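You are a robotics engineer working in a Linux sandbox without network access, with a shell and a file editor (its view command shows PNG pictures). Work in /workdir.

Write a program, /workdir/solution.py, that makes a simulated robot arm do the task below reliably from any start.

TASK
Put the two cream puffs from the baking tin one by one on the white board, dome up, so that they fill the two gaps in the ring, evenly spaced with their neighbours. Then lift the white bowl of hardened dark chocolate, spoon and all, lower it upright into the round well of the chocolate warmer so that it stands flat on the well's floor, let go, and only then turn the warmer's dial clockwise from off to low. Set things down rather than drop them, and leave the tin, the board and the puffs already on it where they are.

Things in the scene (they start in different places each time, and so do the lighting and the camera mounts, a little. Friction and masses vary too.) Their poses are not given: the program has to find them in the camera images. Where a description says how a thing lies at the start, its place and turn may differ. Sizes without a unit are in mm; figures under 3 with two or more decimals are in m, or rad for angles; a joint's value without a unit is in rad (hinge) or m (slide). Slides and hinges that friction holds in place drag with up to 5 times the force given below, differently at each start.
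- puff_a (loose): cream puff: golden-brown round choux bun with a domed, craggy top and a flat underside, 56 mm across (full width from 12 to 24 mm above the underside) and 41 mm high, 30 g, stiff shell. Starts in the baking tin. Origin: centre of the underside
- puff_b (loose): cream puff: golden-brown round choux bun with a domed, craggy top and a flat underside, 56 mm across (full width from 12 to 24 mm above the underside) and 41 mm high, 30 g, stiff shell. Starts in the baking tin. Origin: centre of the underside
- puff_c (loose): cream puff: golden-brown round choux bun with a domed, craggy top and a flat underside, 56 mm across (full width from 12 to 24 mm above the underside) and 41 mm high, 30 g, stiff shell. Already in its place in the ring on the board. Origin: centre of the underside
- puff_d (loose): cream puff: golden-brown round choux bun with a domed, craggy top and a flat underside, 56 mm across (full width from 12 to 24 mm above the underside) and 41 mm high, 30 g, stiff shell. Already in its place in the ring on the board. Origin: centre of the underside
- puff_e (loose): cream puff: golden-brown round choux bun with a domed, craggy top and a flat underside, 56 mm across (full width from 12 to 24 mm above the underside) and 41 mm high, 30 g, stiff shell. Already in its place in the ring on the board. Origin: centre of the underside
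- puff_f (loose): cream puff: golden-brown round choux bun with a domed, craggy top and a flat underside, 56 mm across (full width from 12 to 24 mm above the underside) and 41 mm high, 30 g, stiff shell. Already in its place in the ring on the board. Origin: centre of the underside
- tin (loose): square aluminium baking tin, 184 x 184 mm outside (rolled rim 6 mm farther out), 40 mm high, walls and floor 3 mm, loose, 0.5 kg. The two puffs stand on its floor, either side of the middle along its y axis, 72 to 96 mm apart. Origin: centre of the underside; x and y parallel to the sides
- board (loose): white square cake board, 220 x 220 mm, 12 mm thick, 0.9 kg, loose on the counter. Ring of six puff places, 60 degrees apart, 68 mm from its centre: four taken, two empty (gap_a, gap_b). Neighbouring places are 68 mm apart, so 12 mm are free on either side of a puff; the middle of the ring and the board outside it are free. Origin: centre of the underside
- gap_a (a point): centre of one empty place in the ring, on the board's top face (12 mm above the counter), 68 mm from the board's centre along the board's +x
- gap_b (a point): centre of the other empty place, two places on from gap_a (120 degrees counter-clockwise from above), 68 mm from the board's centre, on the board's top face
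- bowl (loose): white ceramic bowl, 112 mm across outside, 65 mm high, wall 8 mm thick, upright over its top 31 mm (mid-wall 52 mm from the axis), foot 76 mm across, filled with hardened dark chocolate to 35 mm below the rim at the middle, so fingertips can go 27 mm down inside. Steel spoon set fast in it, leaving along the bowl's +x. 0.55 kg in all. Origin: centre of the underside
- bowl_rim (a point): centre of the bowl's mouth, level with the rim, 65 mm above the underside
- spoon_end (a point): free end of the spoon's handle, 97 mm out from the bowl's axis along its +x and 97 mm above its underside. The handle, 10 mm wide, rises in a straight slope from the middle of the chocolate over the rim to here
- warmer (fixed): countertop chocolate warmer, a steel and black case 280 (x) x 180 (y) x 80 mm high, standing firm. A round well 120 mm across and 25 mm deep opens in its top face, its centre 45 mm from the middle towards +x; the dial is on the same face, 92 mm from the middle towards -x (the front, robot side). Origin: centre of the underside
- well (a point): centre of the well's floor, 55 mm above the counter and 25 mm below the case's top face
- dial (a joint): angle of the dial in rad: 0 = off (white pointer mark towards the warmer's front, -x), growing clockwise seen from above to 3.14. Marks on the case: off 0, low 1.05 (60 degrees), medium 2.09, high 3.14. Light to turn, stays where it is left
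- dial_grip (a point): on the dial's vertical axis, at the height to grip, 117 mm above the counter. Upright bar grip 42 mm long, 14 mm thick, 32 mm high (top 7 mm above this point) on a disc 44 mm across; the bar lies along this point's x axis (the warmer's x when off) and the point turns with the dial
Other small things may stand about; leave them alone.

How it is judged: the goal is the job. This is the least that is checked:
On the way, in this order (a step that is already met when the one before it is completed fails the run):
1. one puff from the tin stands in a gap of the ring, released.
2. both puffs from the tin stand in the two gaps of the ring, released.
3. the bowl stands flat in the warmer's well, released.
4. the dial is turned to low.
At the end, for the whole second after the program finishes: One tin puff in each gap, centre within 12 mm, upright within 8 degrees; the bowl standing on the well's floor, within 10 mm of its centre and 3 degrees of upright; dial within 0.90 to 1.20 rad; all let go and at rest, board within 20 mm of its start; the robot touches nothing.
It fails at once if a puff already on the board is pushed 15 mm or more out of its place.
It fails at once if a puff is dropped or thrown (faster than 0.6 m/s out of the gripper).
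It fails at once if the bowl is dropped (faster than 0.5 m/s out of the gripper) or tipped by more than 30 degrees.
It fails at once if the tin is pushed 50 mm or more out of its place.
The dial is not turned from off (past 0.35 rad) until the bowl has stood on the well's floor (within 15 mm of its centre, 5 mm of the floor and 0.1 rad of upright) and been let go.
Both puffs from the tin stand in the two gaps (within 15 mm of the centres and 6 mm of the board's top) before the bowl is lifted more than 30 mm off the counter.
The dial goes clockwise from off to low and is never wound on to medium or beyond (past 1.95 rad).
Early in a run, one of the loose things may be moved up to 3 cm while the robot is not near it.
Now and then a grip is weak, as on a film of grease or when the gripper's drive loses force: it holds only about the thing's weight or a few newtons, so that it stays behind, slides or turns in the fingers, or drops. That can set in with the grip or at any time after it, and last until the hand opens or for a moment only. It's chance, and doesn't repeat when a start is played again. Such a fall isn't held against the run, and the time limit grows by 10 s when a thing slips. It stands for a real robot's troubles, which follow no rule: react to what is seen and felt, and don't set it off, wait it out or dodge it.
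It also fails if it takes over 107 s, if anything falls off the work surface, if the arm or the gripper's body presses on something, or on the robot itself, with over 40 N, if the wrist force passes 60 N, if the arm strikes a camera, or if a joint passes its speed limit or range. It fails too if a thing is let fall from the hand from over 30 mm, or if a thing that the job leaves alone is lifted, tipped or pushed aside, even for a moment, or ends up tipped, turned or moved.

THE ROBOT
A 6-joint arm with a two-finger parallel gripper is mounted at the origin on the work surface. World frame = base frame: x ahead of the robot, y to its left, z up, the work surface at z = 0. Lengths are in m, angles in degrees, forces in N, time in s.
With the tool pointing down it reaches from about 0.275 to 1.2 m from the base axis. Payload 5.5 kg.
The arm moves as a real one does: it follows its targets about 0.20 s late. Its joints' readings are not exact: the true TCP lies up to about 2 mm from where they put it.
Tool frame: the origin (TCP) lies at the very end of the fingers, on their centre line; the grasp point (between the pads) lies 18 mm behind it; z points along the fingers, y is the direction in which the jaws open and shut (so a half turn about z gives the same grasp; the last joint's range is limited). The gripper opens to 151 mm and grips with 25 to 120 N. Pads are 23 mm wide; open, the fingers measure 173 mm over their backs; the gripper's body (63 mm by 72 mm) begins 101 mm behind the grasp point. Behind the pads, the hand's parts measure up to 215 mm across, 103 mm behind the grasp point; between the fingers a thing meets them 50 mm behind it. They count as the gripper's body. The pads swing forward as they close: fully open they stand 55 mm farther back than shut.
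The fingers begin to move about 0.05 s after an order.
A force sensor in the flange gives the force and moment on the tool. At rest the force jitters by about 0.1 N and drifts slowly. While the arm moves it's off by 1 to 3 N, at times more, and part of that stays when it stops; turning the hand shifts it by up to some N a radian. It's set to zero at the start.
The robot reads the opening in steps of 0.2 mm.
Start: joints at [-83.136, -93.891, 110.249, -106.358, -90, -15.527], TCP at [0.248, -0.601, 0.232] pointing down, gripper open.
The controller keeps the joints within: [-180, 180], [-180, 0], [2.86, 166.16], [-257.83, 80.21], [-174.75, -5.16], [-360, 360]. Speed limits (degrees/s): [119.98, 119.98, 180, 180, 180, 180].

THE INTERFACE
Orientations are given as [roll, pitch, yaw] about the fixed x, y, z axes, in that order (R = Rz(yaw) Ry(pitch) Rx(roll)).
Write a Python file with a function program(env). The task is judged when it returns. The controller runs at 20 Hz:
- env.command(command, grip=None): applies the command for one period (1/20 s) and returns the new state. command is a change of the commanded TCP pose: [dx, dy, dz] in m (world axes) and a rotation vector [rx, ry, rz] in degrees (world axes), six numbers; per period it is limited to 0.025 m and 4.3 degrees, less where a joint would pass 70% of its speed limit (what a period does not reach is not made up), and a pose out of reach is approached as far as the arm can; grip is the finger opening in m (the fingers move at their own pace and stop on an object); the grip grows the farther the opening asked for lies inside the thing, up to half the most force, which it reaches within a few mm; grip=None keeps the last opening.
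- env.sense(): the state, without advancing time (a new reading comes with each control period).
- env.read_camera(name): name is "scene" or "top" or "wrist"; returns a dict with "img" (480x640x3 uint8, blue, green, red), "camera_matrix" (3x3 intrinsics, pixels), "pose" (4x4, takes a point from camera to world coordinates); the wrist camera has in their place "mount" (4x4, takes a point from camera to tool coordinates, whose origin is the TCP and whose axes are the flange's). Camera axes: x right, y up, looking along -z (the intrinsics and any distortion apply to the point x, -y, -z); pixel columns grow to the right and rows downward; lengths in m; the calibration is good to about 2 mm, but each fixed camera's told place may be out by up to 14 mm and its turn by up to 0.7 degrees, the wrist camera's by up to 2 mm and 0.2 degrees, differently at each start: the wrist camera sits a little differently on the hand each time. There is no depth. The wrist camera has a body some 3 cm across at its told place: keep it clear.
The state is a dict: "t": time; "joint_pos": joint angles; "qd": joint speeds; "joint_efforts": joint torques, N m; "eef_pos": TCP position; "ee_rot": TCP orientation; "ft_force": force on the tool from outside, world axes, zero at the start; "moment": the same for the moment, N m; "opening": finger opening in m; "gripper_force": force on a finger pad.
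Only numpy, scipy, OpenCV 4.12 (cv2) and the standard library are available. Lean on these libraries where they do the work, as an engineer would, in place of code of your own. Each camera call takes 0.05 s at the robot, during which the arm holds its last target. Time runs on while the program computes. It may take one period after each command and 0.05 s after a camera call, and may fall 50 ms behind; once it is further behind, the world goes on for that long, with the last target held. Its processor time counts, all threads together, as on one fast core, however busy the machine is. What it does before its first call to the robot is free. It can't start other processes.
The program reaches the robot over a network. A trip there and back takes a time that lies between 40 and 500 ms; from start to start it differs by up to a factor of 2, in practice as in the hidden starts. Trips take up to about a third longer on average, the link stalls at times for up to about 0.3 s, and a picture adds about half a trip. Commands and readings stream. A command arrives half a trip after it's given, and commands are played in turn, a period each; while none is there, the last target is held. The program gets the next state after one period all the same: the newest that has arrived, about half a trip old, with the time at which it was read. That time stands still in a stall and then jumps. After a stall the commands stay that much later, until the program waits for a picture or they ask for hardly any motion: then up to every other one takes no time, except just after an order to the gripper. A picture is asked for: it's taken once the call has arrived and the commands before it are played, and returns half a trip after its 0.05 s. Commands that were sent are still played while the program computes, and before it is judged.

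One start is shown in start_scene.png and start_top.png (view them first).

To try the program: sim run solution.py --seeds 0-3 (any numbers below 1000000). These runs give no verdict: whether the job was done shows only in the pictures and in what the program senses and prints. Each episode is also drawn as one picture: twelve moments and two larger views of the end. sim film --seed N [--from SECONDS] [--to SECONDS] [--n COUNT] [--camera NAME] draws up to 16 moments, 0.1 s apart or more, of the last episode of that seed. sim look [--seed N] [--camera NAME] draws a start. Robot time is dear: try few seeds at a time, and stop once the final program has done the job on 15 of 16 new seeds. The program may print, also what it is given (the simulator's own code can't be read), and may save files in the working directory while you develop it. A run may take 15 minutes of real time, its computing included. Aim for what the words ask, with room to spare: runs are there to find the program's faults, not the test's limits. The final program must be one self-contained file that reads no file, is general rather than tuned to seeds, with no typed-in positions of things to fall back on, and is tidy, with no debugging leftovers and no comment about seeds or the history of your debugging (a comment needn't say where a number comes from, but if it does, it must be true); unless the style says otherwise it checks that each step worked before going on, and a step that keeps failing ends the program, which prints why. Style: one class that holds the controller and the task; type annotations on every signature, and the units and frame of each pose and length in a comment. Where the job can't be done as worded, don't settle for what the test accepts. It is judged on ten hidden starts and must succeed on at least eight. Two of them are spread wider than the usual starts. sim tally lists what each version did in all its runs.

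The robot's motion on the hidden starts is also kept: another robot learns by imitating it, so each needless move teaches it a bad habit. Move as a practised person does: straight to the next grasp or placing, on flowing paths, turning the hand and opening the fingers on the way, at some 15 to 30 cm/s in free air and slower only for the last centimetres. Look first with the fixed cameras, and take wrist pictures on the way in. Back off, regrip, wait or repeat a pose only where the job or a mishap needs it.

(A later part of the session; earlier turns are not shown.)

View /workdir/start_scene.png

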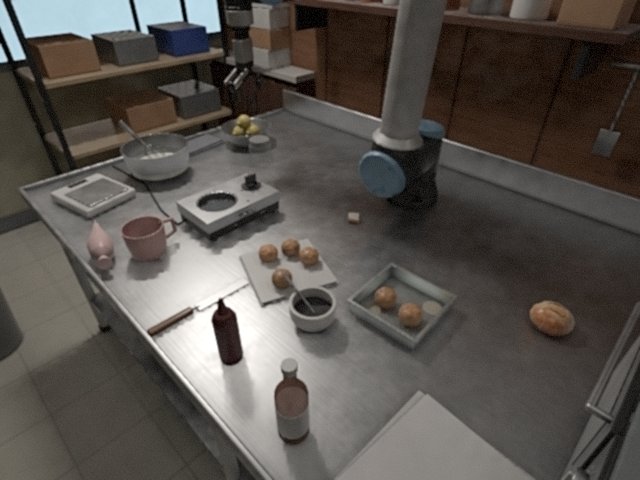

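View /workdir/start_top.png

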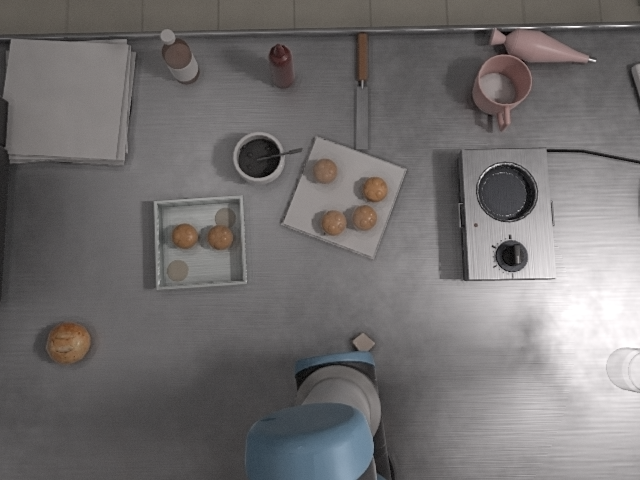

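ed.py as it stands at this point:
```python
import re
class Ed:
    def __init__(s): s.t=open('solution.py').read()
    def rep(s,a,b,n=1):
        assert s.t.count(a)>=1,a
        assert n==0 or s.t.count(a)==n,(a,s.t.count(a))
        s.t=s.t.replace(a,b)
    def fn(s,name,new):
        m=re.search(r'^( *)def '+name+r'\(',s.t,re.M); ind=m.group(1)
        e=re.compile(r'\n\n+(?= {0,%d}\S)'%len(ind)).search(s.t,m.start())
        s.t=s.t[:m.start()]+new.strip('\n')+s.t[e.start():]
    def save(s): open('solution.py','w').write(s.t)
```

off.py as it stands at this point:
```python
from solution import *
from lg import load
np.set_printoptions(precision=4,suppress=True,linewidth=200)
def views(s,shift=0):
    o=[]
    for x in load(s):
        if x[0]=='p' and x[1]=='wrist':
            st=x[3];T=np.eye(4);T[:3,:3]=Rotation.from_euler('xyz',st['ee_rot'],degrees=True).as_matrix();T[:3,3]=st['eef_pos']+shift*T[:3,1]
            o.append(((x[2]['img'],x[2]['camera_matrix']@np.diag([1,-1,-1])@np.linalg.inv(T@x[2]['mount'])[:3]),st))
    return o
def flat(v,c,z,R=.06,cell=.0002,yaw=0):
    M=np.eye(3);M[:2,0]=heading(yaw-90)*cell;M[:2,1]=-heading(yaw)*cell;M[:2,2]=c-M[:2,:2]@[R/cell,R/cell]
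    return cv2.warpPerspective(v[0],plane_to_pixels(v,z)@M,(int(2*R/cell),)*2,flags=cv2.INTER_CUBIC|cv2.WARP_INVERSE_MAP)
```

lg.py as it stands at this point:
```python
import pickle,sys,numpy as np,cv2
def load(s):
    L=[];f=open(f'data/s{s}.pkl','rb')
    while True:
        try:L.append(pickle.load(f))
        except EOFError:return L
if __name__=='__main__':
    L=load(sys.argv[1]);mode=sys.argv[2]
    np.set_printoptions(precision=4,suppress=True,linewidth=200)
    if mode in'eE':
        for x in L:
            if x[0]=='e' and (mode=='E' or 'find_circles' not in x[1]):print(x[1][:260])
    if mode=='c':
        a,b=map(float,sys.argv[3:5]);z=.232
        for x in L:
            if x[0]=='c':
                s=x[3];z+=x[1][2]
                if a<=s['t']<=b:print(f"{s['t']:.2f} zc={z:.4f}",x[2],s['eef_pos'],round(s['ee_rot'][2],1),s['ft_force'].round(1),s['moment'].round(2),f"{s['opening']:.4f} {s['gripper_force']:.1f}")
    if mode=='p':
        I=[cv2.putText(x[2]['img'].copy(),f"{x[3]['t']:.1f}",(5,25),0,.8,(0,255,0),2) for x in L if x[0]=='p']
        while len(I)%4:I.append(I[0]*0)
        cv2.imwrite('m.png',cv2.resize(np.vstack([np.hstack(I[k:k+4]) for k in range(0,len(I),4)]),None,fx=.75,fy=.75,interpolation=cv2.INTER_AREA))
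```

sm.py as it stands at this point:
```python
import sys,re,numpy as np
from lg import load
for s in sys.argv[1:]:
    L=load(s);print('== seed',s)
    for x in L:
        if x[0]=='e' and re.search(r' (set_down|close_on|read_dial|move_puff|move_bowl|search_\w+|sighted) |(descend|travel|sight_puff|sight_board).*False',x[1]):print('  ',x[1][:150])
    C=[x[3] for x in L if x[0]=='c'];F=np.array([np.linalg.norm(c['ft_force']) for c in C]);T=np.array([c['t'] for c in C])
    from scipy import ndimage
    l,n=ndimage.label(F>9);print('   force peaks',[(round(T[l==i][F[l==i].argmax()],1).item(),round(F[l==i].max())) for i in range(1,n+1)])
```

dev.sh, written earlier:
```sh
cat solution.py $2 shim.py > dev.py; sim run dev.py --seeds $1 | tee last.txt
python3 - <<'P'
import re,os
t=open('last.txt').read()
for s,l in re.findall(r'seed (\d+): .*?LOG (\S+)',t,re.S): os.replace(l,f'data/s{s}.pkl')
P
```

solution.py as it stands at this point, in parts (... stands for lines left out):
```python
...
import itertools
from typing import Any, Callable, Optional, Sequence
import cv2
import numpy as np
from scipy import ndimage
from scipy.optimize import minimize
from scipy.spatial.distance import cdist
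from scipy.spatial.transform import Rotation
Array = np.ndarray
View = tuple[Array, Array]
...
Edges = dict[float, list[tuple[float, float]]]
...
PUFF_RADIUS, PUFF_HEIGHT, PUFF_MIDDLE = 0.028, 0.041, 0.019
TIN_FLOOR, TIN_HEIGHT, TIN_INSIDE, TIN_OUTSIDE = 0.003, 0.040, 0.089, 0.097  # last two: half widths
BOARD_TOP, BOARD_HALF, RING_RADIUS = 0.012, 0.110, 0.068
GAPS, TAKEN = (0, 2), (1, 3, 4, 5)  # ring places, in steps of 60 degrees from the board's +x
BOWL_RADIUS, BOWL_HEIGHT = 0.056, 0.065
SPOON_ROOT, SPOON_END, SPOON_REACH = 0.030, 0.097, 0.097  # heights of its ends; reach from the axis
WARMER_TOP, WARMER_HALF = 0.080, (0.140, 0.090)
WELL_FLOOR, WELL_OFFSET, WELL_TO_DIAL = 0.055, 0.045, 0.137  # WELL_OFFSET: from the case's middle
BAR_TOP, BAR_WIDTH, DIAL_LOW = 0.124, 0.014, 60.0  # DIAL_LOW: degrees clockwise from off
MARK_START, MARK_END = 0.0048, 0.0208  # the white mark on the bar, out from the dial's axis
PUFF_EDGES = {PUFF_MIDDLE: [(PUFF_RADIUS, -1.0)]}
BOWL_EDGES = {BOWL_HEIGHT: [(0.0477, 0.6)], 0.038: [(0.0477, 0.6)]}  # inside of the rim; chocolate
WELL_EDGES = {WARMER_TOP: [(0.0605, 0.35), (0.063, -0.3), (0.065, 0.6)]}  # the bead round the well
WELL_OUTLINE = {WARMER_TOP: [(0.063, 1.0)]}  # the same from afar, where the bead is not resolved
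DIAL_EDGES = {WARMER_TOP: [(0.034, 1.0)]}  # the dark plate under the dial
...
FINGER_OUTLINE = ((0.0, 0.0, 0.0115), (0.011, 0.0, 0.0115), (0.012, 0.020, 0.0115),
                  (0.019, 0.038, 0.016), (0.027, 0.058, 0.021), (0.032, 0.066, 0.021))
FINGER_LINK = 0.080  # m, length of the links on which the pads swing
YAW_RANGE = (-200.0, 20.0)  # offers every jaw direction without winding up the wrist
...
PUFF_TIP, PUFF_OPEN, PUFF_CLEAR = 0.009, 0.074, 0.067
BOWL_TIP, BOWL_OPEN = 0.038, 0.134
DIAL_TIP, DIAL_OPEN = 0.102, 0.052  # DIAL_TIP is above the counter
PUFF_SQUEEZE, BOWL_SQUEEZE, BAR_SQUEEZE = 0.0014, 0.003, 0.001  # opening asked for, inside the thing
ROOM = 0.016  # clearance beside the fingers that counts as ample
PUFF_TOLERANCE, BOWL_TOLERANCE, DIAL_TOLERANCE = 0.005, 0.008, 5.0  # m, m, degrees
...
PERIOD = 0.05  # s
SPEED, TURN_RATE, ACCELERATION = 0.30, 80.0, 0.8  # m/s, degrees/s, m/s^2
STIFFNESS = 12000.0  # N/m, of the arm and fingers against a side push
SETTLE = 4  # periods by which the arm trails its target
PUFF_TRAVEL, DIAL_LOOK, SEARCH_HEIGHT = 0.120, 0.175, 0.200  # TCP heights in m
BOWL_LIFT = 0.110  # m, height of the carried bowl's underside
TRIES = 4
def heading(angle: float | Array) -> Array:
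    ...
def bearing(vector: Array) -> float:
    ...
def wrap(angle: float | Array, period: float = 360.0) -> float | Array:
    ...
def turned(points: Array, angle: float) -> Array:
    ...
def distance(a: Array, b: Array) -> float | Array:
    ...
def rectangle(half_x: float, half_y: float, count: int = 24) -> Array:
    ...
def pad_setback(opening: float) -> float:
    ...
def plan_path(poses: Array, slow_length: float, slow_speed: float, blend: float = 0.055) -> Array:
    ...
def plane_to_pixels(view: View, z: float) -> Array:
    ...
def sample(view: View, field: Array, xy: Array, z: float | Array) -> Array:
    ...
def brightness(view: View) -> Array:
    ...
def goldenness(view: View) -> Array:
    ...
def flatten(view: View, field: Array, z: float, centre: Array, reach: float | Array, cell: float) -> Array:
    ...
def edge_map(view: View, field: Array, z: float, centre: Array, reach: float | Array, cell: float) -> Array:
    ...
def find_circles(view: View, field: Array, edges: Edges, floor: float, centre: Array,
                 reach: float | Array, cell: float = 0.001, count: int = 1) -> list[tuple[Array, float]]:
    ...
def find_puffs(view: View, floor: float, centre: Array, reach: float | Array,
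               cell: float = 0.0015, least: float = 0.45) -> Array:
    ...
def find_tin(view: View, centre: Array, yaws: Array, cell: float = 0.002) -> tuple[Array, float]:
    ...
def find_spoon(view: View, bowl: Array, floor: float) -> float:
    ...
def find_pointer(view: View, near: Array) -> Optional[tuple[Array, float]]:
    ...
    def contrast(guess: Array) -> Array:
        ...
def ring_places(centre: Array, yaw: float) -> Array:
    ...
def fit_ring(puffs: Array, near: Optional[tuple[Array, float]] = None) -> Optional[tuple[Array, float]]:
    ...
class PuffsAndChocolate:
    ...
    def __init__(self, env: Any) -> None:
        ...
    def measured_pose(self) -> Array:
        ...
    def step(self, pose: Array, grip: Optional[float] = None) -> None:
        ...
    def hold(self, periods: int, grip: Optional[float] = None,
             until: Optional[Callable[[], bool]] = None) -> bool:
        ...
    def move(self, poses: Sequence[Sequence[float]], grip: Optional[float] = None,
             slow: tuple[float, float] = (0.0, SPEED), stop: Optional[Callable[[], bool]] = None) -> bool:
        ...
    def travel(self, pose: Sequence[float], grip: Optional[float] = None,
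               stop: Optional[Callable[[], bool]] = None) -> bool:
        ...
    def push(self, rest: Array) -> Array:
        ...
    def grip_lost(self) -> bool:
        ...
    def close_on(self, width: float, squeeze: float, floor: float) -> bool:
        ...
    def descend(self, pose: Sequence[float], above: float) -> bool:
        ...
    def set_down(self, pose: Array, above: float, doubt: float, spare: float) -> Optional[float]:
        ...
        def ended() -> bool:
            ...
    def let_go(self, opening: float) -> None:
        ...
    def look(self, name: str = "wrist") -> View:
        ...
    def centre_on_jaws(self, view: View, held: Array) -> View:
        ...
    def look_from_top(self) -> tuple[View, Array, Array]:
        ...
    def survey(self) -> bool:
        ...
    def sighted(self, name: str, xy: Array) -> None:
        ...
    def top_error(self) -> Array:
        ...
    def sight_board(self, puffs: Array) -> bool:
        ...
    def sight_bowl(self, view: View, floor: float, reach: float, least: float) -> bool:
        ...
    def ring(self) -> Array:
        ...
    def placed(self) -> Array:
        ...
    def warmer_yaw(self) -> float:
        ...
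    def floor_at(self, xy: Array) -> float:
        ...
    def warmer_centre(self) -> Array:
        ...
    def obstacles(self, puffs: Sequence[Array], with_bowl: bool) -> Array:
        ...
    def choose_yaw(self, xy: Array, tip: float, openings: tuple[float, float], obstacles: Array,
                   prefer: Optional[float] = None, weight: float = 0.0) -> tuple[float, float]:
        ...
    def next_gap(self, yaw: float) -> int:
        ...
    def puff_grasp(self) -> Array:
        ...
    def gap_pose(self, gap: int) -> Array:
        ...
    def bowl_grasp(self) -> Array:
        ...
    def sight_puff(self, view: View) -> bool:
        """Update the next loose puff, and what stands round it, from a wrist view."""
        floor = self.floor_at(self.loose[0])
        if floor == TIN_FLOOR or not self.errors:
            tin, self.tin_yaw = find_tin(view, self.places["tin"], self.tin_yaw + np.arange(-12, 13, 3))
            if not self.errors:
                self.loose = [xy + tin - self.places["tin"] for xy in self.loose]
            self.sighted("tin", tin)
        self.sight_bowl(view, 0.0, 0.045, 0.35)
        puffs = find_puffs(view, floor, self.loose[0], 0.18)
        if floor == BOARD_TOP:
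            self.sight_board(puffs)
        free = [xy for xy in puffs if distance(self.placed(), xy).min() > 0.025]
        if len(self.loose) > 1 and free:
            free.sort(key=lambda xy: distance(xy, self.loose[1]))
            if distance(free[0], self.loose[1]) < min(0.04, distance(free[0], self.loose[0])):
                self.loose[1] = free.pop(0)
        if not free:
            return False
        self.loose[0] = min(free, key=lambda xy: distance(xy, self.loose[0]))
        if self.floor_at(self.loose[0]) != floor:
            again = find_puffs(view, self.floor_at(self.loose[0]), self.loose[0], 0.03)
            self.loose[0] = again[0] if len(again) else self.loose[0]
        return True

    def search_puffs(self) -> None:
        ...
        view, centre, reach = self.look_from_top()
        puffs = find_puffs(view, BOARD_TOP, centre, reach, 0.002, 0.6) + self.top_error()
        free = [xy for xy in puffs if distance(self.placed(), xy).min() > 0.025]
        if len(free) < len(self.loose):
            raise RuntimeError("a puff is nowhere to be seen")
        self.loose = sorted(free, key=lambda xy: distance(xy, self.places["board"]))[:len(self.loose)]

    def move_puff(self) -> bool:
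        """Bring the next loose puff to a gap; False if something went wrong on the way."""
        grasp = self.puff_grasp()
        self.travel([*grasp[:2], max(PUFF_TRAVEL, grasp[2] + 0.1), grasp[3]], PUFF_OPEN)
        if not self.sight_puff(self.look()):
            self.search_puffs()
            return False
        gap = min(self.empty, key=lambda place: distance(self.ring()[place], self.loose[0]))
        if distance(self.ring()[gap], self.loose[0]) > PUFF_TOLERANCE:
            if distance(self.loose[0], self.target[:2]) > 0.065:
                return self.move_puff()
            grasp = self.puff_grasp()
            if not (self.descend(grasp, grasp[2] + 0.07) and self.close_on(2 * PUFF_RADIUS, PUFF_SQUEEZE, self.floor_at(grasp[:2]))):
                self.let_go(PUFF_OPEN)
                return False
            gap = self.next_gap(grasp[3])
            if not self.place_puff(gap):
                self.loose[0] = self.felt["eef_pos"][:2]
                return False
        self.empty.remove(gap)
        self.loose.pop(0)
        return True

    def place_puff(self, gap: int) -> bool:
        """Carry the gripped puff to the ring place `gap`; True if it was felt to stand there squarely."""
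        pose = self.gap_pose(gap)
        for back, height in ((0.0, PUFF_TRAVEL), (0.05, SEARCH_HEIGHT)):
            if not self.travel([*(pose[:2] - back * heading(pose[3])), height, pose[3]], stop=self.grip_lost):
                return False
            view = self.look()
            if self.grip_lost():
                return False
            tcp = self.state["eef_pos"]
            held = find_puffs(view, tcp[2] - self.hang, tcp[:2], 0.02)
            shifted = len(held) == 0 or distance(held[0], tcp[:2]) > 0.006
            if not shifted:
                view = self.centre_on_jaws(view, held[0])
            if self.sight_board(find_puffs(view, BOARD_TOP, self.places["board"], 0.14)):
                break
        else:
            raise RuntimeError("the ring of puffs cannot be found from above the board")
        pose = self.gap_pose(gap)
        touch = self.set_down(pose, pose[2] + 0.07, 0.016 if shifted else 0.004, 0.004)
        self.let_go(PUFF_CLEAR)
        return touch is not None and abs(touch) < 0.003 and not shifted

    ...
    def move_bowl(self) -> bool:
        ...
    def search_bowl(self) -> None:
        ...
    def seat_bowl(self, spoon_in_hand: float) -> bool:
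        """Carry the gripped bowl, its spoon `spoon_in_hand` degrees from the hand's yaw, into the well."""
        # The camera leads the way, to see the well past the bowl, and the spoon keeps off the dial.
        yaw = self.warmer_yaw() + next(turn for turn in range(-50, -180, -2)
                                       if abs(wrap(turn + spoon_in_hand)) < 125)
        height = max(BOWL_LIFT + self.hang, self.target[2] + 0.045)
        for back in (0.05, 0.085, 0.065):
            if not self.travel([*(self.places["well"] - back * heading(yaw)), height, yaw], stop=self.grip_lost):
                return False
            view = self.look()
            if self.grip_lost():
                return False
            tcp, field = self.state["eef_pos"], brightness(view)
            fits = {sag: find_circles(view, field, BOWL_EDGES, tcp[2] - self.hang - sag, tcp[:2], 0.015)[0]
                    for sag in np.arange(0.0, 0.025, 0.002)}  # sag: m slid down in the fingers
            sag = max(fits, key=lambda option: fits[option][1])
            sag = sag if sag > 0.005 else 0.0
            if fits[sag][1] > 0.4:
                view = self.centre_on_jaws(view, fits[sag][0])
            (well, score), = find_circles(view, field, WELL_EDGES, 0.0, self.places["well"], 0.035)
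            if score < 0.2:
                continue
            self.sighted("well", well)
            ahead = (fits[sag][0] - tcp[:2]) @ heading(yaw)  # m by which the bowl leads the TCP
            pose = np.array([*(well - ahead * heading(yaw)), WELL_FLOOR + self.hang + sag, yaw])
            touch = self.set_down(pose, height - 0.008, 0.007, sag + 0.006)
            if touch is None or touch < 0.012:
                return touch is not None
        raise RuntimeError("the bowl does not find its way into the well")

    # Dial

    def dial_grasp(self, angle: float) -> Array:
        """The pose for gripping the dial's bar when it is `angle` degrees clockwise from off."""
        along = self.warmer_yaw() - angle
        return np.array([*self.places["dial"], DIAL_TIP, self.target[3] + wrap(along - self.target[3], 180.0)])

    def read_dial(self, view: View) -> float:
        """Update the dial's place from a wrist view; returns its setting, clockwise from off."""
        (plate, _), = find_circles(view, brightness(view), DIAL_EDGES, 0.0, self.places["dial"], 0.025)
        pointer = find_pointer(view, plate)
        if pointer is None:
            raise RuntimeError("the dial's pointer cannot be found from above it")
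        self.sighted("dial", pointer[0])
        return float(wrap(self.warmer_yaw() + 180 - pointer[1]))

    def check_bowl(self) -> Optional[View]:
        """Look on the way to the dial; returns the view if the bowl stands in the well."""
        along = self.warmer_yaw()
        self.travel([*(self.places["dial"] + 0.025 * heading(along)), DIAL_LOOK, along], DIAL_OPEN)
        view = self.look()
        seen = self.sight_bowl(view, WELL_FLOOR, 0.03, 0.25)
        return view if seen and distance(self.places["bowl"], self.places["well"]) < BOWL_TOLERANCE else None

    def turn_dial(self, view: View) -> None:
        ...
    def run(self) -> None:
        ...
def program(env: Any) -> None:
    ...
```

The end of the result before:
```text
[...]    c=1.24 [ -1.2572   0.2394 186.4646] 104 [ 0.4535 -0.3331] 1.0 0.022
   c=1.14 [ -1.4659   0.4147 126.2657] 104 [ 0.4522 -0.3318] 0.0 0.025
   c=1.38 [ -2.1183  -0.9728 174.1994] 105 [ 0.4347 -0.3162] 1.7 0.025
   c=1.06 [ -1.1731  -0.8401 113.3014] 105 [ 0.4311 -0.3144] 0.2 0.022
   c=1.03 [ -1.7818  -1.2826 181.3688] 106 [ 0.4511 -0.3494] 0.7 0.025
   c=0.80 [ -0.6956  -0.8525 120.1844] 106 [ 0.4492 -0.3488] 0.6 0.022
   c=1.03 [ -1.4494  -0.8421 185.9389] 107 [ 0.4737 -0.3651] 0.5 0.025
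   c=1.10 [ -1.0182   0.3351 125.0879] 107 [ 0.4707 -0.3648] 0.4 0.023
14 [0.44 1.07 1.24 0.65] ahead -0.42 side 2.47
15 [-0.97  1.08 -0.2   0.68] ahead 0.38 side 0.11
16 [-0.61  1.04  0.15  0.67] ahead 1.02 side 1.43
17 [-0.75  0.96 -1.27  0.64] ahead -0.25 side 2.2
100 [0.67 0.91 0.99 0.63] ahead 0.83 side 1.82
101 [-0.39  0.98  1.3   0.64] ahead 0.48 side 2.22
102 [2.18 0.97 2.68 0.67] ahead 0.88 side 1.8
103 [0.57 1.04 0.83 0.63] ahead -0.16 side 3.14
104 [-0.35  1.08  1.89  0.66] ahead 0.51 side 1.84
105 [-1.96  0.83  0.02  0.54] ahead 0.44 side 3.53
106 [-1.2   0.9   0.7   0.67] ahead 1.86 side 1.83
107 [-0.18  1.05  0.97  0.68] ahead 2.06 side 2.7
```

```bash
cd /workdir; python3 - <<'E'
from ed import Ed
e=Ed()
e.fn('set_down','''
    def set_down(self, pose: Array, above: float, slow_length: float, spare: float) -> Optional[float]:
        """Go over `pose` at the height `above` (m), and down until the held thing is felt to stand.

        The last `slow_length` m are taken slowly; if nothing is felt at `pose`, the hand creeps on
        by up to `spare` m. Returns the TCP's height (m) at the touch, or None if there was none.
        """
        rest = self.state["ft_force"]
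        touches: list[float] = []

        def ended() -> bool:
            height = self.state["eef_pos"][2]
            if self.push(rest)[2] > (3.5 if height < pose[2] + slow_length else 10.0):
                touches.append(height)
            return bool(touches) or self.grip_lost()

        end = pose - [0, 0, 0.0005, 0]
        if self.move([[*pose[:2], above, pose[3]], end], slow=(slow_length, 0.025), stop=ended):
            self.hold(25, until=lambda: ended() or self.state["eef_pos"][2] < end[2] + 0.0001)
            if not ended():
                self.move([end - [0, 0, spare, 0]], slow=(spare, 0.002), stop=ended)
        return touches[0] if touches else None
''')
e.rep("abs(touch) < 0.003 and not shifted","abs(touch - pose[2]) < 0.003 and not shifted")
e.rep('''np.arange(0.0, 0.025, 0.002)}''','''np.r_[0:0.006:0.001, 0.006:0.025:0.002]}''')
e.rep("sag if sag > 0.005 else 0.0","sag if sag > 0.0025 else 0.0")
e.rep('''            pose = np.array([*(well - ahead * heading(yaw)), WELL_FLOOR + self.hang + sag, yaw])
''','''            short = sag + 0.003 if sag else 0.0  # m: a bowl that has slid is felt down the last bit
            pose = np.array([*(well - ahead * heading(yaw)), WELL_FLOOR + self.hang + short, yaw])
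''')
e.rep('''0.007, sag + 0.006)
            if touch is None or touch < 0.012:''','''0.007, short + 0.006)
            if touch is None or touch < pose[2] + 0.01:''')
e.fn('read_dial','''
    def read_dial(self, view: View) -> float:
        """Update the dial's place from a wrist view; returns its setting, clockwise from off."""
        for _ in range(TRIES):
            (plate, _), = find_circles(view, brightness(view), DIAL_EDGES, 0.0, self.places["dial"], 0.025)
            pointer = find_pointer(view, plate)
            if pointer is not None:
                self.sighted("dial", pointer[0])
                return float(wrap(self.warmer_yaw() + 180 - pointer[1]))
            self.move([[*plate, self.target[2] + 0.015, self.target[3]]])
            view = self.look()
        raise RuntimeError("the dial's pointer cannot be found from above it")
''')
e.save()
E
cat > inj.py <<'E'

import time as _t
_rng=np.random.default_rng(_t.time_ns()%2**32)
_step=PuffsAndChocolate.step; _close=PuffsAndChocolate.close_on
_I=dict(n=0,left=None,ask=None)
WHICH=eval("__WHICH__")
def _c(self,w,sq,fl):
    r=_close(self,w,sq,fl); _I['n']+=1; _I['left']=None
    if _I['n'] in WHICH: _I['left']=int(_rng.integers(*WHICH[_I['n']])); _I['ask']=w-sq; print('inject grip',_I['n'],'after',_I['left'])
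    return r
def _s(self,pose,grip=None):
    if grip is not None: _I['left']=None
    if _I['left'] is not None:
        _I['left']-=1
        if _I['left']==0: grip=_I['ask']+.006; print('  at',self.state['t'],pose)
        if _I['left']==-6: grip=_I['ask']
    _step(self,pose,grip)
PuffsAndChocolate.step=_s; PuffsAndChocolate.close_on=_c
E
sed 's/__WHICH__/{1:(16,40)}/' inj.py > i1.py; bash dev.sh 200-201 i1.py | grep -v -e LOG -e printed
```

```text
seed 200: ran (52.33 s, 0.53 s of it while the program computed)
  peaks (forces smoothed over 0.04 s; joint_speed as a share of its limit): {'wrist_N': 23.82, 'joint_speed': 0.44}
    inject grip 1 after 34
      at 8.0667 [  0.4236  -0.0399   0.12   -67.6094]
    Done: the ring is complete, the bowl is in the warmer and the dial is on low.
seed 201: ran (26.42 s, 0.29 s of it while the program computed)
  peaks (forces smoothed over 0.04 s; joint_speed as a share of its limit): {'wrist_N': 11.59, 'joint_speed': 0.37}
    inject grip 1 after 29
      at 7.3583 [   0.5264   -0.0105    0.12   -130.8168]
    Stopped: a puff could not be brought into its gap.
seed 200 drawn, picture: /workdir/pics/film_19_200.png
seed 201 drawn, picture: /workdir/pics/film_19_201.png
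2 run
```

```bash
cd /workdir; python3 lg.py 200 e | sed -n '/^[89]\./,/^30/p' | cut -c1-200; python3 lg.py 200 p; cp m.png m2.png;echo; python3 lg.py 201 e | tail -n +14| cut -c1-200; python3 lg.py 201 p
```

View /workdir/m2.png

View /workdir/m.png

```text
8.53 travel ((0.4211,-0.1170,0.1200,-67.6094)) -> True open=0.0605 gf=0.0
9.47 place_puff (2) -> False open=0.0545 gf=0.0
9.47 move_puff () -> False open=0.0545 gf=0.0
9.47 choose_yaw ([0.427, 0.0224],0.0210,(0.0560,0.0740),img,292.5349,0.8000) -> (-67.6094,0.1155) open=0.0545 gf=0.0
10.32 travel ((0.4270,0.0224,0.1200,-67.6094),0.0740) -> True open=0.0738 gf=0.0
11.14 sight_bowl ((img,img),0.0000,0.0450,0.3500) -> False open=0.0741 gf=0.0
11.14 find_puffs  -> [[0.4347, -0.068]] open=0.0741 gf=0.0
11.14 sight_board ([[0.4347, -0.068]]) -> False open=0.0741 gf=0.0
11.14 sight_puff ((img,img)) -> False open=0.0741 gf=0.0
13.12 travel ((0.5982,-0.3285,0.2000,-67.6094),0.0740) -> True open=0.0741 gf=0.0
13.82 find_puffs  -> [[0.53, -0.1443], [0.4241, 0.3702], [0.4676, -0.1704], [0.5386, -0.0773], [0.2578, 0.277], [0.4256, -0.0801]] open=0.0741 gf=0.0
13.82 search_puffs () -> None open=0.0741 gf=0.0
13.82 move_puff () -> False open=0.0741 gf=0.0
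13.82 choose_yaw ([0.2658, 0.289],0.0090,(0.0560,0.0740),img,292.5349,0.8000) -> (-67.6094,31.6795) open=0.0741 gf=0.0
16.58 travel ((0.2658,0.2890,0.1200,-67.6094),0.0740) -> True open=0.0741 gf=0.0
17.36 sight_bowl ((img,img),0.0000,0.0450,0.3500) -> False open=0.0741 gf=0.0
17.36 find_puffs  -> [[0.2653, 0.2919], [0.4306, 0.3852]] open=0.0741 gf=0.0
17.36 sight_puff ((img,img)) -> True open=0.0741 gf=0.0
17.36 choose_yaw ([0.2653, 0.2919],0.0090,(0.0560,0.0740),img,292.5349,0.8000) -> (-67.6094,32.4106) open=0.0741 gf=0.0
18.25 descend ([0.2653, 0.2919, 0.0039, -67.6094],0.0739) -> True open=0.0741 gf=0.0
18.93 close_on (0.0560,0.0014,0.0000) -> True open=0.0552 gf=17.1
18.93 choose_yaw ([0.4211, -0.117],0.0210,(0.0560,0.0670),img) -> (-67.6094,0.0000) open=0.0552 gf=17.1
21.15 travel ((0.4211,-0.1170,0.1200,-67.6094)) -> True open=0.0550 gf=17.6
21.98 find_puffs  -> [[0.4199, -0.1173]] open=0.0550 gf=17.6
21.98 find_puffs  -> [[0.5418, -0.1326], [0.4783, -0.16], [0.5496, -0.0647]] open=0.0550 gf=17.6
21.98 sighted (board,[0.4869, -0.092]) -> None open=0.0550 gf=17.6
21.98 sight_board ([[0.5418, -0.1326], [0.4783, -0.16], [0.5496, -0.0647]]) -> True open=0.0550 gf=17.6
21.98 choose_yaw ([0.4244, -0.1189],0.0210,(0.0560,0.0670),img) -> (-67.6094,0.0000) open=0.0550 gf=17.6
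23.43 set_down ([0.4244, -0.1189, 0.0167, -67.6094],0.0867,0.0040,0.0040) -> 0.0169 open=0.0550 gf=18.1
23.59 place_puff (2) -> True open=0.0550 gf=18.3
23.59 move_puff () -> True open=0.0550 gf=18.3
23.59 choose_yaw ([0.4306, 0.3852],0.0120,(0.0560,0.0740),img,173.2889,0.8000) -> (-67.6094,48.7187) open=0.0550 gf=18.3
25.95 travel ((0.4306,0.3852,0.1200,-67.6094),0.0740) -> True open=0.0741 gf=0.0
26.83 find_tin  -> ([0.4223, 0.338],7.0000) open=0.0741 gf=0.0
26.83 sighted (tin,[0.4223, 0.338]) -> None open=0.0741 gf=0.0
26.83 sight_bowl ((img,img),0.0000,0.0450,0.3500) -> False open=0.0741 gf=0.0
26.89 find_puffs  -> [[0.4341, 0.3848]] open=0.0741 gf=0.0
26.89 sight_puff ((img,img)) -> True open=0.0741 gf=0.0
26.89 choose_yaw ([0.4341, 0.3848],0.0120,(0.0560,0.0740),img,173.2889,0.8000) -> (-67.6094,48.7187) open=0.0741 gf=0.0
27.77 descend ([0.4341, 0.3848, 0.0069, -67.6094],0.0769) -> True open=0.0741 gf=0.0
28.48 close_on (0.0560,0.0014,0.0030) -> True open=0.0552 gf=17.6
28.48 choose_yaw ([0.4948, -0.0245],0.0210,(0.0560,0.0670),img) -> (-7.6094,60.0000) open=0.0552 gf=17.6
30.87 travel ((0.4948,-0.0245,0.1200,-7.6094)) -> True open=0.0550 gf=17.9

6.01 close_on (0.0560,0.0014,0.0030) -> True open=0.0554 gf=5.1
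6.01 choose_yaw ([0.5308, -0.0211],0.0210,(0.0560,0.0670),img) -> (-133.6093,48.4475) open=0.0554 gf=5.1
7.67 travel ((0.5308,-0.0211,0.1200,-133.6093)) -> True open=0.0550 gf=13.6
8.62 place_puff (0) -> False open=0.0545 gf=0.0
8.62 move_puff () -> False open=0.0545 gf=0.0
8.62 choose_yaw ([0.4947, 0.0672],0.0090,(0.0560,0.0740),img,225.2057,0.8000) -> (-112.6093,196.9837) open=0.0545 gf=0.0
9.40 travel ((0.4947,0.0672,0.1200,-112.6093),0.0740) -> True open=0.0596 gf=0.0
10.29 sight_bowl ((img,img),0.0000,0.0450,0.3500) -> False open=0.0741 gf=0.0
10.29 find_puffs  -> [[0.621, 0.0001], [0.5884, -0.0828], [0.6533, -0.0519]] open=0.0741 gf=0.0
10.29 find_puffs  -> [[0.5828, -0.0815]] open=0.0741 gf=0.0
10.29 sight_puff ((img,img)) -> True open=0.0741 gf=0.0
10.29 choose_yaw ([0.5828, -0.0815],0.0210,(0.0560,0.0740),img,225.2057,0.8000) -> (-184.6093,262.8484) open=0.0741 gf=0.0
11.74 travel ((0.5828,-0.0815,0.1200,-184.6093),0.0740) -> True open=0.0741 gf=0.0
12.55 sight_bowl ((img,img),0.0000,0.0450,0.3500) -> False open=0.0741 gf=0.0
12.55 find_puffs  -> [[0.5181, -0.0892], [0.6336, -0.1188], [0.6519, -0.0517], [0.5788, -0.0817], [0.6144, -0.0015]] open=0.0741 gf=0.0
12.55 sighted (board,[0.5851, -0.0707]) -> None open=0.0741 gf=0.0
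12.55 sight_board ([[0.5181, -0.0892], [0.6336, -0.1188], [0.6519, -0.0517], [0.5788, -0.0817], [0.6144, -0.0015]]) -> True open=0.0741 gf=0.0
12.55 sight_puff ((img,img)) -> True open=0.0741 gf=0.0
12.55 choose_yaw ([0.5788, -0.0817],0.0210,(0.0560,0.0740),img,345.5329,0.8000) -> (-169.6093,125.7983) open=0.0741 gf=0.0
13.45 descend ([0.5788, -0.0817, 0.0159, -169.6093],0.0859) -> True open=0.0741 gf=0.0
15.17 close_on (0.0560,0.0014,0.0120) -> False open=0.0545 gf=0.0
15.32 move_puff () -> False open=0.0545 gf=0.0
15.32 move_puff () -> False open=0.0545 gf=0.0
15.32 choose_yaw ([0.5788, -0.0817],0.0210,(0.0560,0.0740),img,345.5329,0.8000) -> (-169.6093,110.7983) open=0.0545 gf=0.0
16.07 travel ((0.5788,-0.0817,0.1200,-169.6093),0.0740) -> True open=0.0741 gf=0.0
16.93 sight_bowl ((img,img),0.0000,0.0450,0.3500) -> False open=0.0741 gf=0.0
16.93 find_puffs  -> [[0.5174, -0.0882], [0.6521, -0.0505], [0.578, -0.079], [0.6325, -0.1175]] open=0.0741 gf=0.0
16.93 sighted (board,[0.5845, -0.0695]) -> None open=0.0741 gf=0.0
16.93 sight_board ([[0.5174, -0.0882], [0.6521, -0.0505], [0.578, -0.079], [0.6325, -0.1175]]) -> True open=0.0741 gf=0.0
16.93 sight_puff ((img,img)) -> True open=0.0741 gf=0.0
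16.93 choose_yaw ([0.578, -0.079],0.0210,(0.0560,0.0740),img,345.4082,0.8000) -> (-169.6093,126.5746) open=0.0741 gf=0.0
17.71 descend ([0.578, -0.079, 0.0159, -169.6093],0.0859) -> True open=0.0741 gf=0.0
19.42 close_on (0.0560,0.0014,0.0120) -> False open=0.0545 gf=0.0
19.56 move_puff () -> False open=0.0545 gf=0.0
19.56 choose_yaw ([0.578, -0.079],0.0210,(0.0560,0.0740),img,345.4082,0.8000) -> (-169.6093,126.5746) open=0.0545 gf=0.0
20.31 travel ((0.5780,-0.0790,0.1200,-169.6093),0.0740) -> True open=0.0741 gf=0.0
21.10 sight_bowl ((img,img),0.0000,0.0450,0.3500) -> False open=0.0741 gf=0.0
21.10 find_puffs  -> [[0.5174, -0.0883], [0.6515, -0.0507], [0.632, -0.1179], [0.578, -0.0766]] open=0.0741 gf=0.0
21.10 sighted (board,[0.5842, -0.0697]) -> None open=0.0741 gf=0.0
21.10 sight_board ([[0.5174, -0.0883], [0.6515, -0.0507], [0.632, -0.1179], [0.578, -0.0766]]) -> True open=0.0741 gf=0.0
21.10 sight_puff ((img,img)) -> True open=0.0741 gf=0.0
21.10 choose_yaw ([0.578, -0.0766],0.0210,(0.0560,0.0740),img,345.3753,0.8000) -> (-166.6093,139.8013) open=0.0741 gf=0.0
21.93 descend ([0.578, -0.0766, 0.0159, -166.6093],0.0859) -> True open=0.0741 gf=0.0
23.62 close_on (0.0560,0.0014,0.0120) -> False open=0.0545 gf=0.0
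23.79 move_puff () -> False open=0.0545 gf=0.0
```

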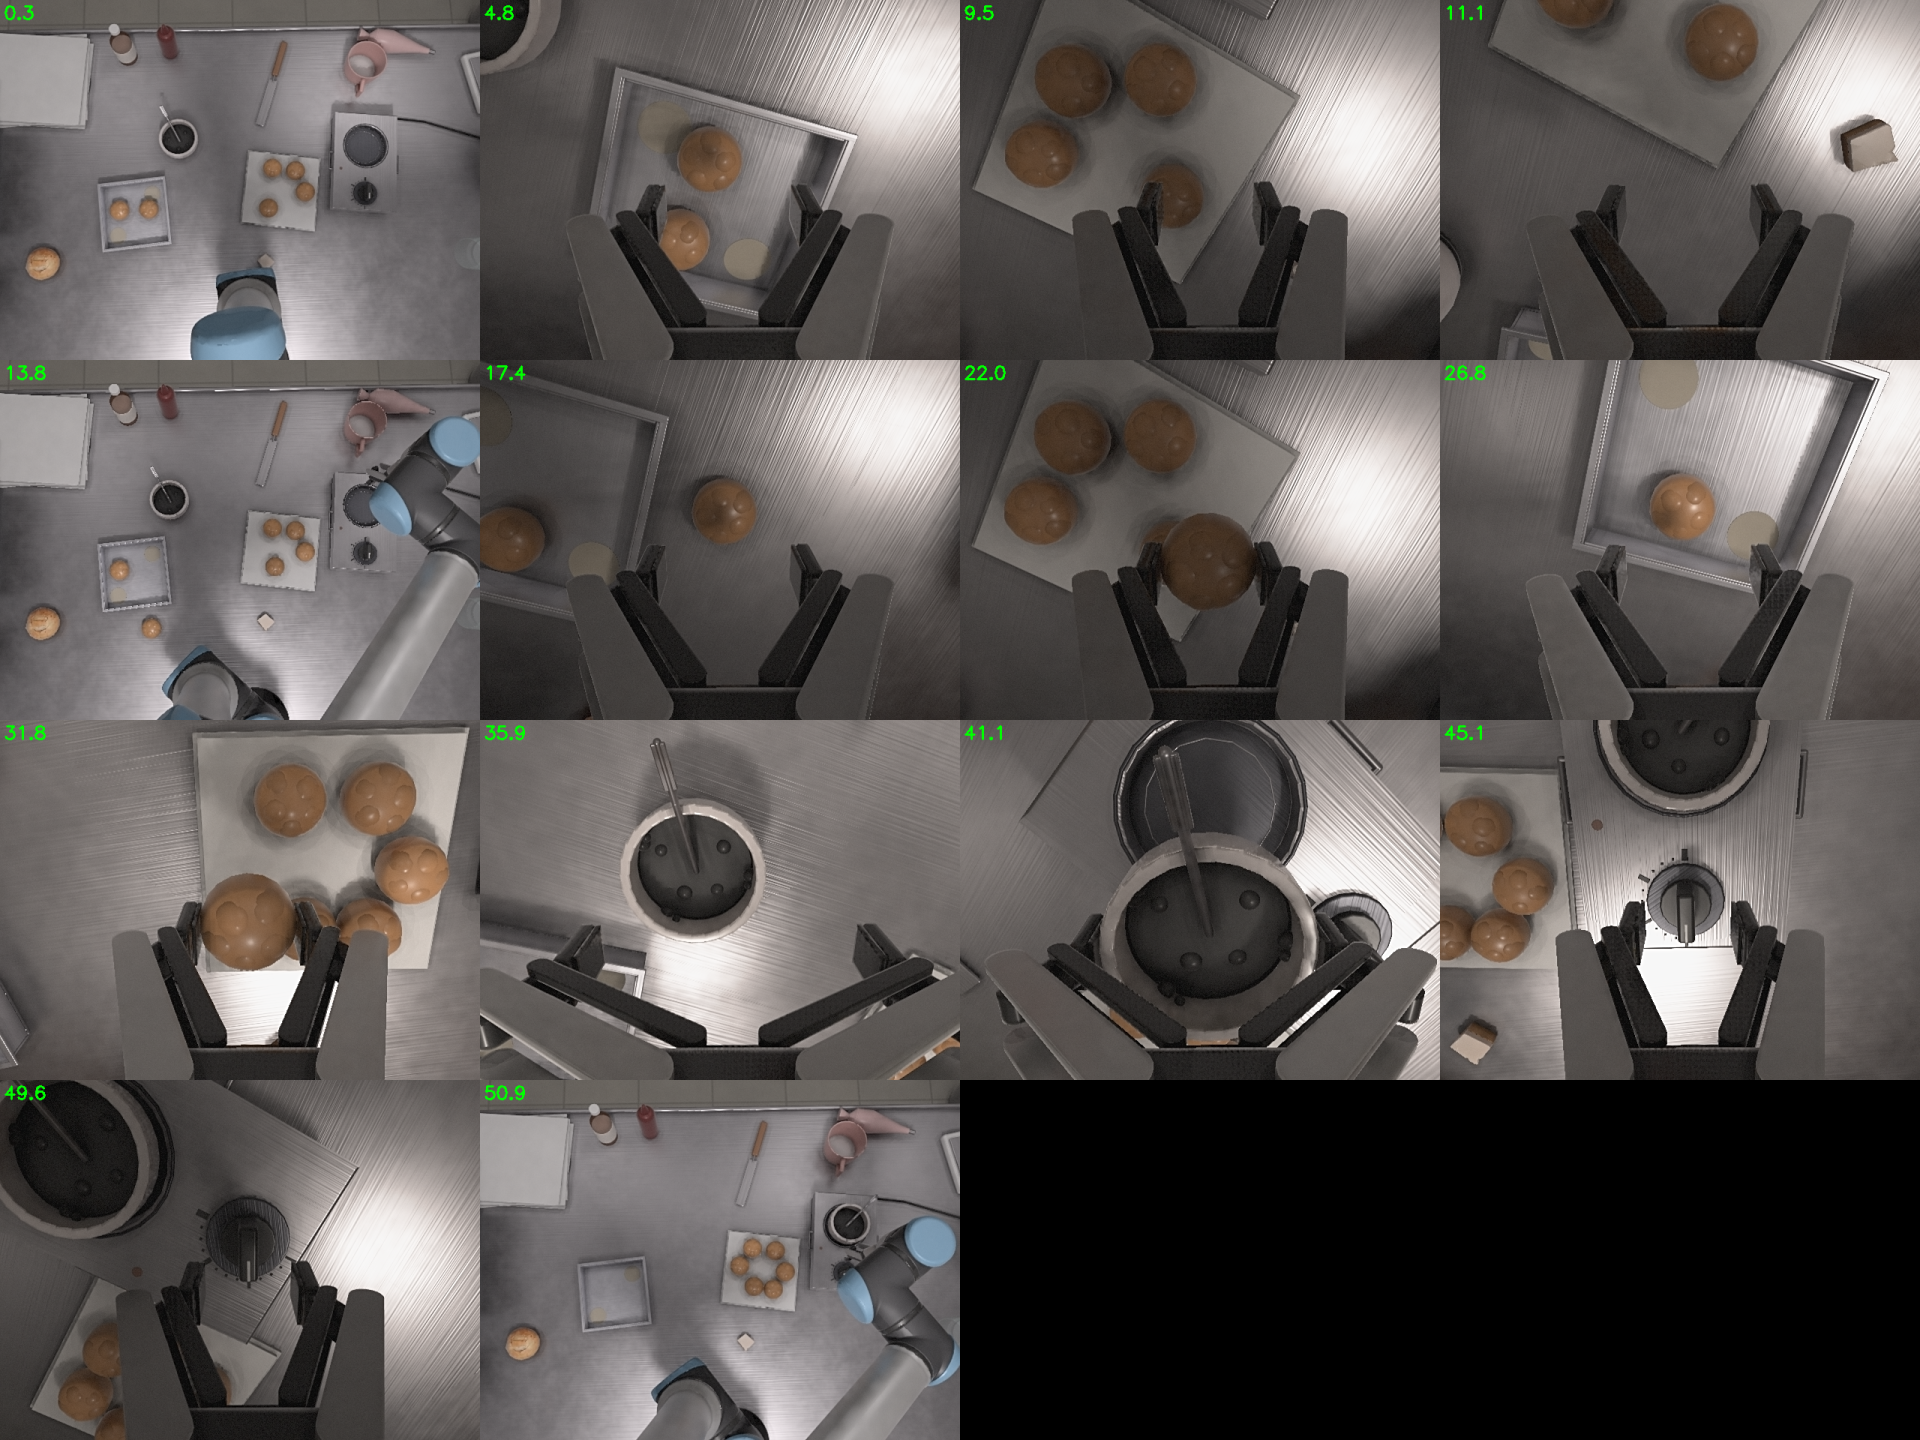

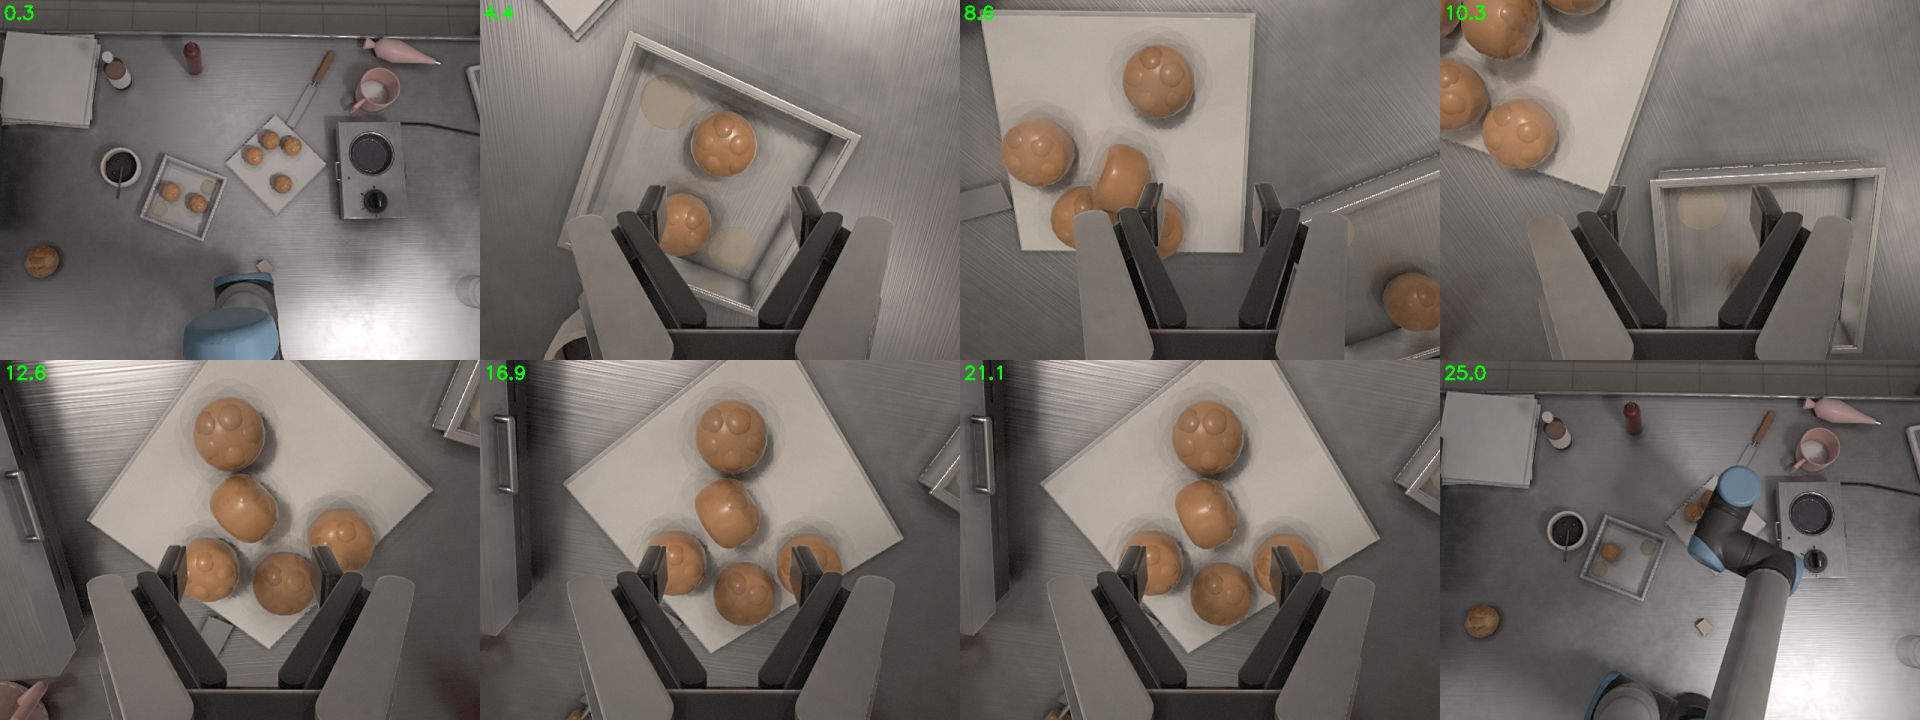

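```bash
cd /workdir; python3 lg.py 201 E | grep '0.0280,' | cut -c1-230 | tail -4; python3 - <<'E'
from ed import Ed
e=Ed()
e.rep('''        if floor == BOARD_TOP:
            self.sight_board(puffs)
''','''        if floor != TIN_FLOOR:
            self.sight_board(find_puffs(view, BOARD_TOP, self.places["board"], 0.14))
''')
e.fn('move_puff','''
    def move_puff(self) -> bool:
        """Bring the next loose puff to a gap; False if something went wrong on the way."""
        grasp = self.puff_grasp()
        self.travel([*grasp[:2], max(PUFF_TRAVEL, grasp[2] + 0.1), grasp[3]], PUFF_OPEN)
        view = self.look()
        if not self.sight_puff(view):
            self.search_puffs()
            return False
        xy, floor = self.loose[0], self.floor_at(self.loose[0])
        if distance(xy, grasp[:2]) > 0.065 or len(find_puffs(view, floor, xy, 0.009, least=0.72)) == 0:
            return False  # half hidden or lying on its side: look again from straight above
        gap = min(self.empty, key=lambda place: distance(self.ring()[place], xy))
        if distance(self.ring()[gap], xy) > PUFF_TOLERANCE:
            grasp = self.puff_grasp()
            if not (self.descend(grasp, grasp[2] + 0.07) and self.close_on(2 * PUFF_RADIUS, PUFF_SQUEEZE, floor)):
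                self.let_go(PUFF_OPEN)
                return False
            gap = self.next_gap(grasp[3])
            if not self.place_puff(gap):
                self.loose[0] = self.felt["eef_pos"][:2]
                return False
        self.empty.remove(gap)
        self.loose.pop(0)
        return True
''')
e.rep("TRIES = 4","TRIES = 6")
e.save()
E
cat > skip.py <<'E'

_sv=PuffsAndChocolate.survey
def _sv2(self):
    r=_sv(self); self.empty=[]; return r
PuffsAndChocolate.survey=_sv2
PuffsAndChocolate.turn_dial=lambda s,v:None
E
(sed 's/__WHICH__/{1:(14,45)}/' inj.py; cat skip.py) > i1.py; bash dev.sh 202-203 i1.py | grep -v -e LOG -e printed -e drawn
(sed 's/__WHICH__/{1:(52,72)}/' inj.py; cat skip.py) > i1.py; bash dev.sh 204-205 i1.py | grep -v -e LOG -e printed -e drawn; python3 sm.py 202 203 204 205
```

```text
seed 202: ran (27.73 s, 0.36 s of it while the program computed)
  peaks (forces smoothed over 0.04 s; joint_speed as a share of its limit): {'wrist_N': 24.43, 'joint_speed': 0.43}
    inject grip 1 after 28
      at 8.0167 [  0.5871   0.0547   0.1253 -60.2051]
    Done: the ring is complete, the bowl is in the warmer and the dial is on low.
seed 203: ran (23.12 s, 0.38 s of it while the program computed)
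  peaks (forces smoothed over 0.04 s; joint_speed as a share of its limit): {'wrist_N': 27.76, 'joint_speed': 0.42}
    inject grip 1 after 25
      at 7.8417 [  0.6303   0.0595   0.1255 -38.1215]
    Done: the ring is complete, the bowl is in the warmer and the dial is on low.
2 run
seed 204: ran (24.21 s, 0.44 s of it while the program computed)
  peaks (forces smoothed over 0.04 s; joint_speed as a share of its limit): {'wrist_N': 41.56, 'joint_speed': 0.43}
    inject grip 1 after 71
      at 11.05 [  0.5618  -0.336    0.1233 -58.5583]
    Done: the ring is complete, the bowl is in the warmer and the dial is on low.
seed 205: ran (21.41 s, 0.42 s of it while the program computed)
  peaks (forces smoothed over 0.04 s; joint_speed as a share of its limit): {'wrist_N': 9.21, 'joint_speed': 0.43}
    inject grip 1 after 58
      at 9.525 [  0.549   -0.2809   0.1247 -45.9743]
    Done: the ring is complete, the bowl is in the warmer and the dial is on low.
2 run
== seed 202
   5.12 sighted (bowl,[0.6189, 0.3059]) -> None open=0.1341 gf=0.0
   6.67 close_on (0.1120,0.0030,0.0000) -> True open=0.1099 gf=5.0
   8.74 travel ((0.5438,-0.2864,0.1253,-54.2259)) -> False open=0.1097 gf=0.0
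   8.88 move_bowl () -> False open=0.1090 gf=0.0
   10.78 sighted (bowl,[0.5809, 0.0717]) -> None open=0.1341 gf=0.0
   10.78 move_bowl () -> False open=0.1341 gf=0.0
   12.24 sighted (bowl,[0.5828, 0.0695]) -> None open=0.1341 gf=0.0
   13.73 close_on (0.1120,0.0030,0.0120) -> True open=0.1111 gf=66.7
   14.72 travel ((0.5513,-0.2819,0.1260,-64.2259)) -> False open=0.1090 gf=0.0
   14.85 move_bowl () -> False open=0.1090 gf=0.0
   16.48 sighted (bowl,[0.5808, 0.0705]) -> None open=0.1341 gf=0.0
   18.09 close_on (0.1120,0.0030,0.0120) -> True open=0.1097 gf=29.5
   20.88 sighted (well,[0.592, -0.3432]) -> None open=0.1095 gf=35.2
   22.61 set_down ([0.5916, -0.3427, 0.0707, -56.2259],0.1177,0.0070,0.0060) -> 0.0711 open=0.1095 gf=35.3
   22.76 move_bowl () -> True open=0.1095 gf=35.7
   25.14 sighted (bowl,[0.5899, -0.3432]) -> None open=0.0520 gf=0.0
   force peaks [(13.7, 38), (18.1, 16), (23.0, 10)]
== seed 203
   5.08 sighted (bowl,[0.6695, 0.2647]) -> None open=0.1341 gf=0.0
   6.65 close_on (0.1120,0.0030,0.0000) -> True open=0.1097 gf=28.1
   8.53 travel ((0.5604,-0.3062,0.1255,-55.0758)) -> False open=0.1113 gf=0.0
   8.69 move_bowl () -> False open=0.1090 gf=0.0
   10.67 sighted (bowl,[0.6265, 0.1025]) -> None open=0.1341 gf=0.0
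   13.37 close_on (0.1120,0.0030,0.0000) -> True open=0.1118 gf=73.1
   16.68 sighted (well,[0.571, -0.3538]) -> None open=0.1116 gf=85.4
   18.20 set_down ([0.5736, -0.3567, 0.0717, -49.0758],0.1187,0.0070,0.0060) -> 0.0723 open=0.1116 gf=85.8
   18.33 move_bowl () -> True open=0.1116 gf=86.0
   20.52 sighted (bowl,[0.5691, -0.3512]) -> None open=0.0520 gf=0.0
   force peaks [(13.3, 45), (14.2, 10), (18.4, 11)]
== seed 204
   5.33 sighted (bowl,[0.6717, 0.2814]) -> None open=0.1341 gf=0.0
   6.88 close_on (0.1120,0.0030,0.0000) -> True open=0.1099 gf=4.3
   10.97 sighted (well,[0.5715, -0.3549]) -> None open=0.1095 gf=35.4
   11.59 set_down ([0.5727, -0.3569, 0.0705, -58.5583],0.1175,0.0070,0.0060) -> None open=0.1150 gf=0.0
   11.74 move_bowl () -> False open=0.1136 gf=0.0
   13.44 sighted (bowl,[0.5702, -0.3539]) -> None open=0.1341 gf=0.0
   15.38 close_on (0.1120,0.0030,0.0550) -> True open=0.1095 gf=32.4
   17.30 sighted (well,[0.5712, -0.354]) -> None open=0.1095 gf=35.3
   18.97 set_down ([0.5715, -0.3543, 0.0708, -55.1915],0.1178,0.0070,0.0060) -> 0.0710 open=0.1095 gf=36.2
   19.12 move_bowl () -> True open=0.1095 gf=35.9
   21.52 sighted (bowl,[0.5706, -0.3533]) -> None open=0.0520 gf=0.0
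   force peaks [(7.2, 10), (11.9, 53), (15.4, 12), (19.0, 12), (19.3, 10)]
== seed 205
   4.67 sighted (bowl,[0.6144, 0.1924]) -> None open=0.1341 gf=0.0
   6.16 close_on (0.1120,0.0030,0.0000) -> True open=0.1097 gf=27.6
   9.41 sighted (well,[0.5857, -0.334]) -> None open=0.1095 gf=35.1
   10.01 set_down ([0.5865, -0.3348, 0.0706, -45.9743],0.1176,0.0070,0.0060) -> None open=0.1150 gf=0.0
   10.15 move_bowl () -> False open=0.1095 gf=0.0
   11.84 sighted (bowl,[0.5376, -0.2669]) -> None open=0.1341 gf=0.0
   13.38 close_on (0.1120,0.0030,0.0800) -> True open=0.1095 gf=32.8
   14.92 sighted (well,[0.5862, -0.3341]) -> None open=0.1095 gf=35.1
   16.50 set_down ([0.586, -0.3338, 0.0706, -52.8798],0.1321,0.0070,0.0060) -> 0.0709 open=0.1095 gf=35.5
   16.66 move_bowl () -> True open=0.1095 gf=35.7
   18.88 sighted (bowl,[0.5869, -0.3326]) -> None open=0.0520 gf=0.0
   force peaks [(6.1, 11), (6.5, 10), (16.8, 10)]
```

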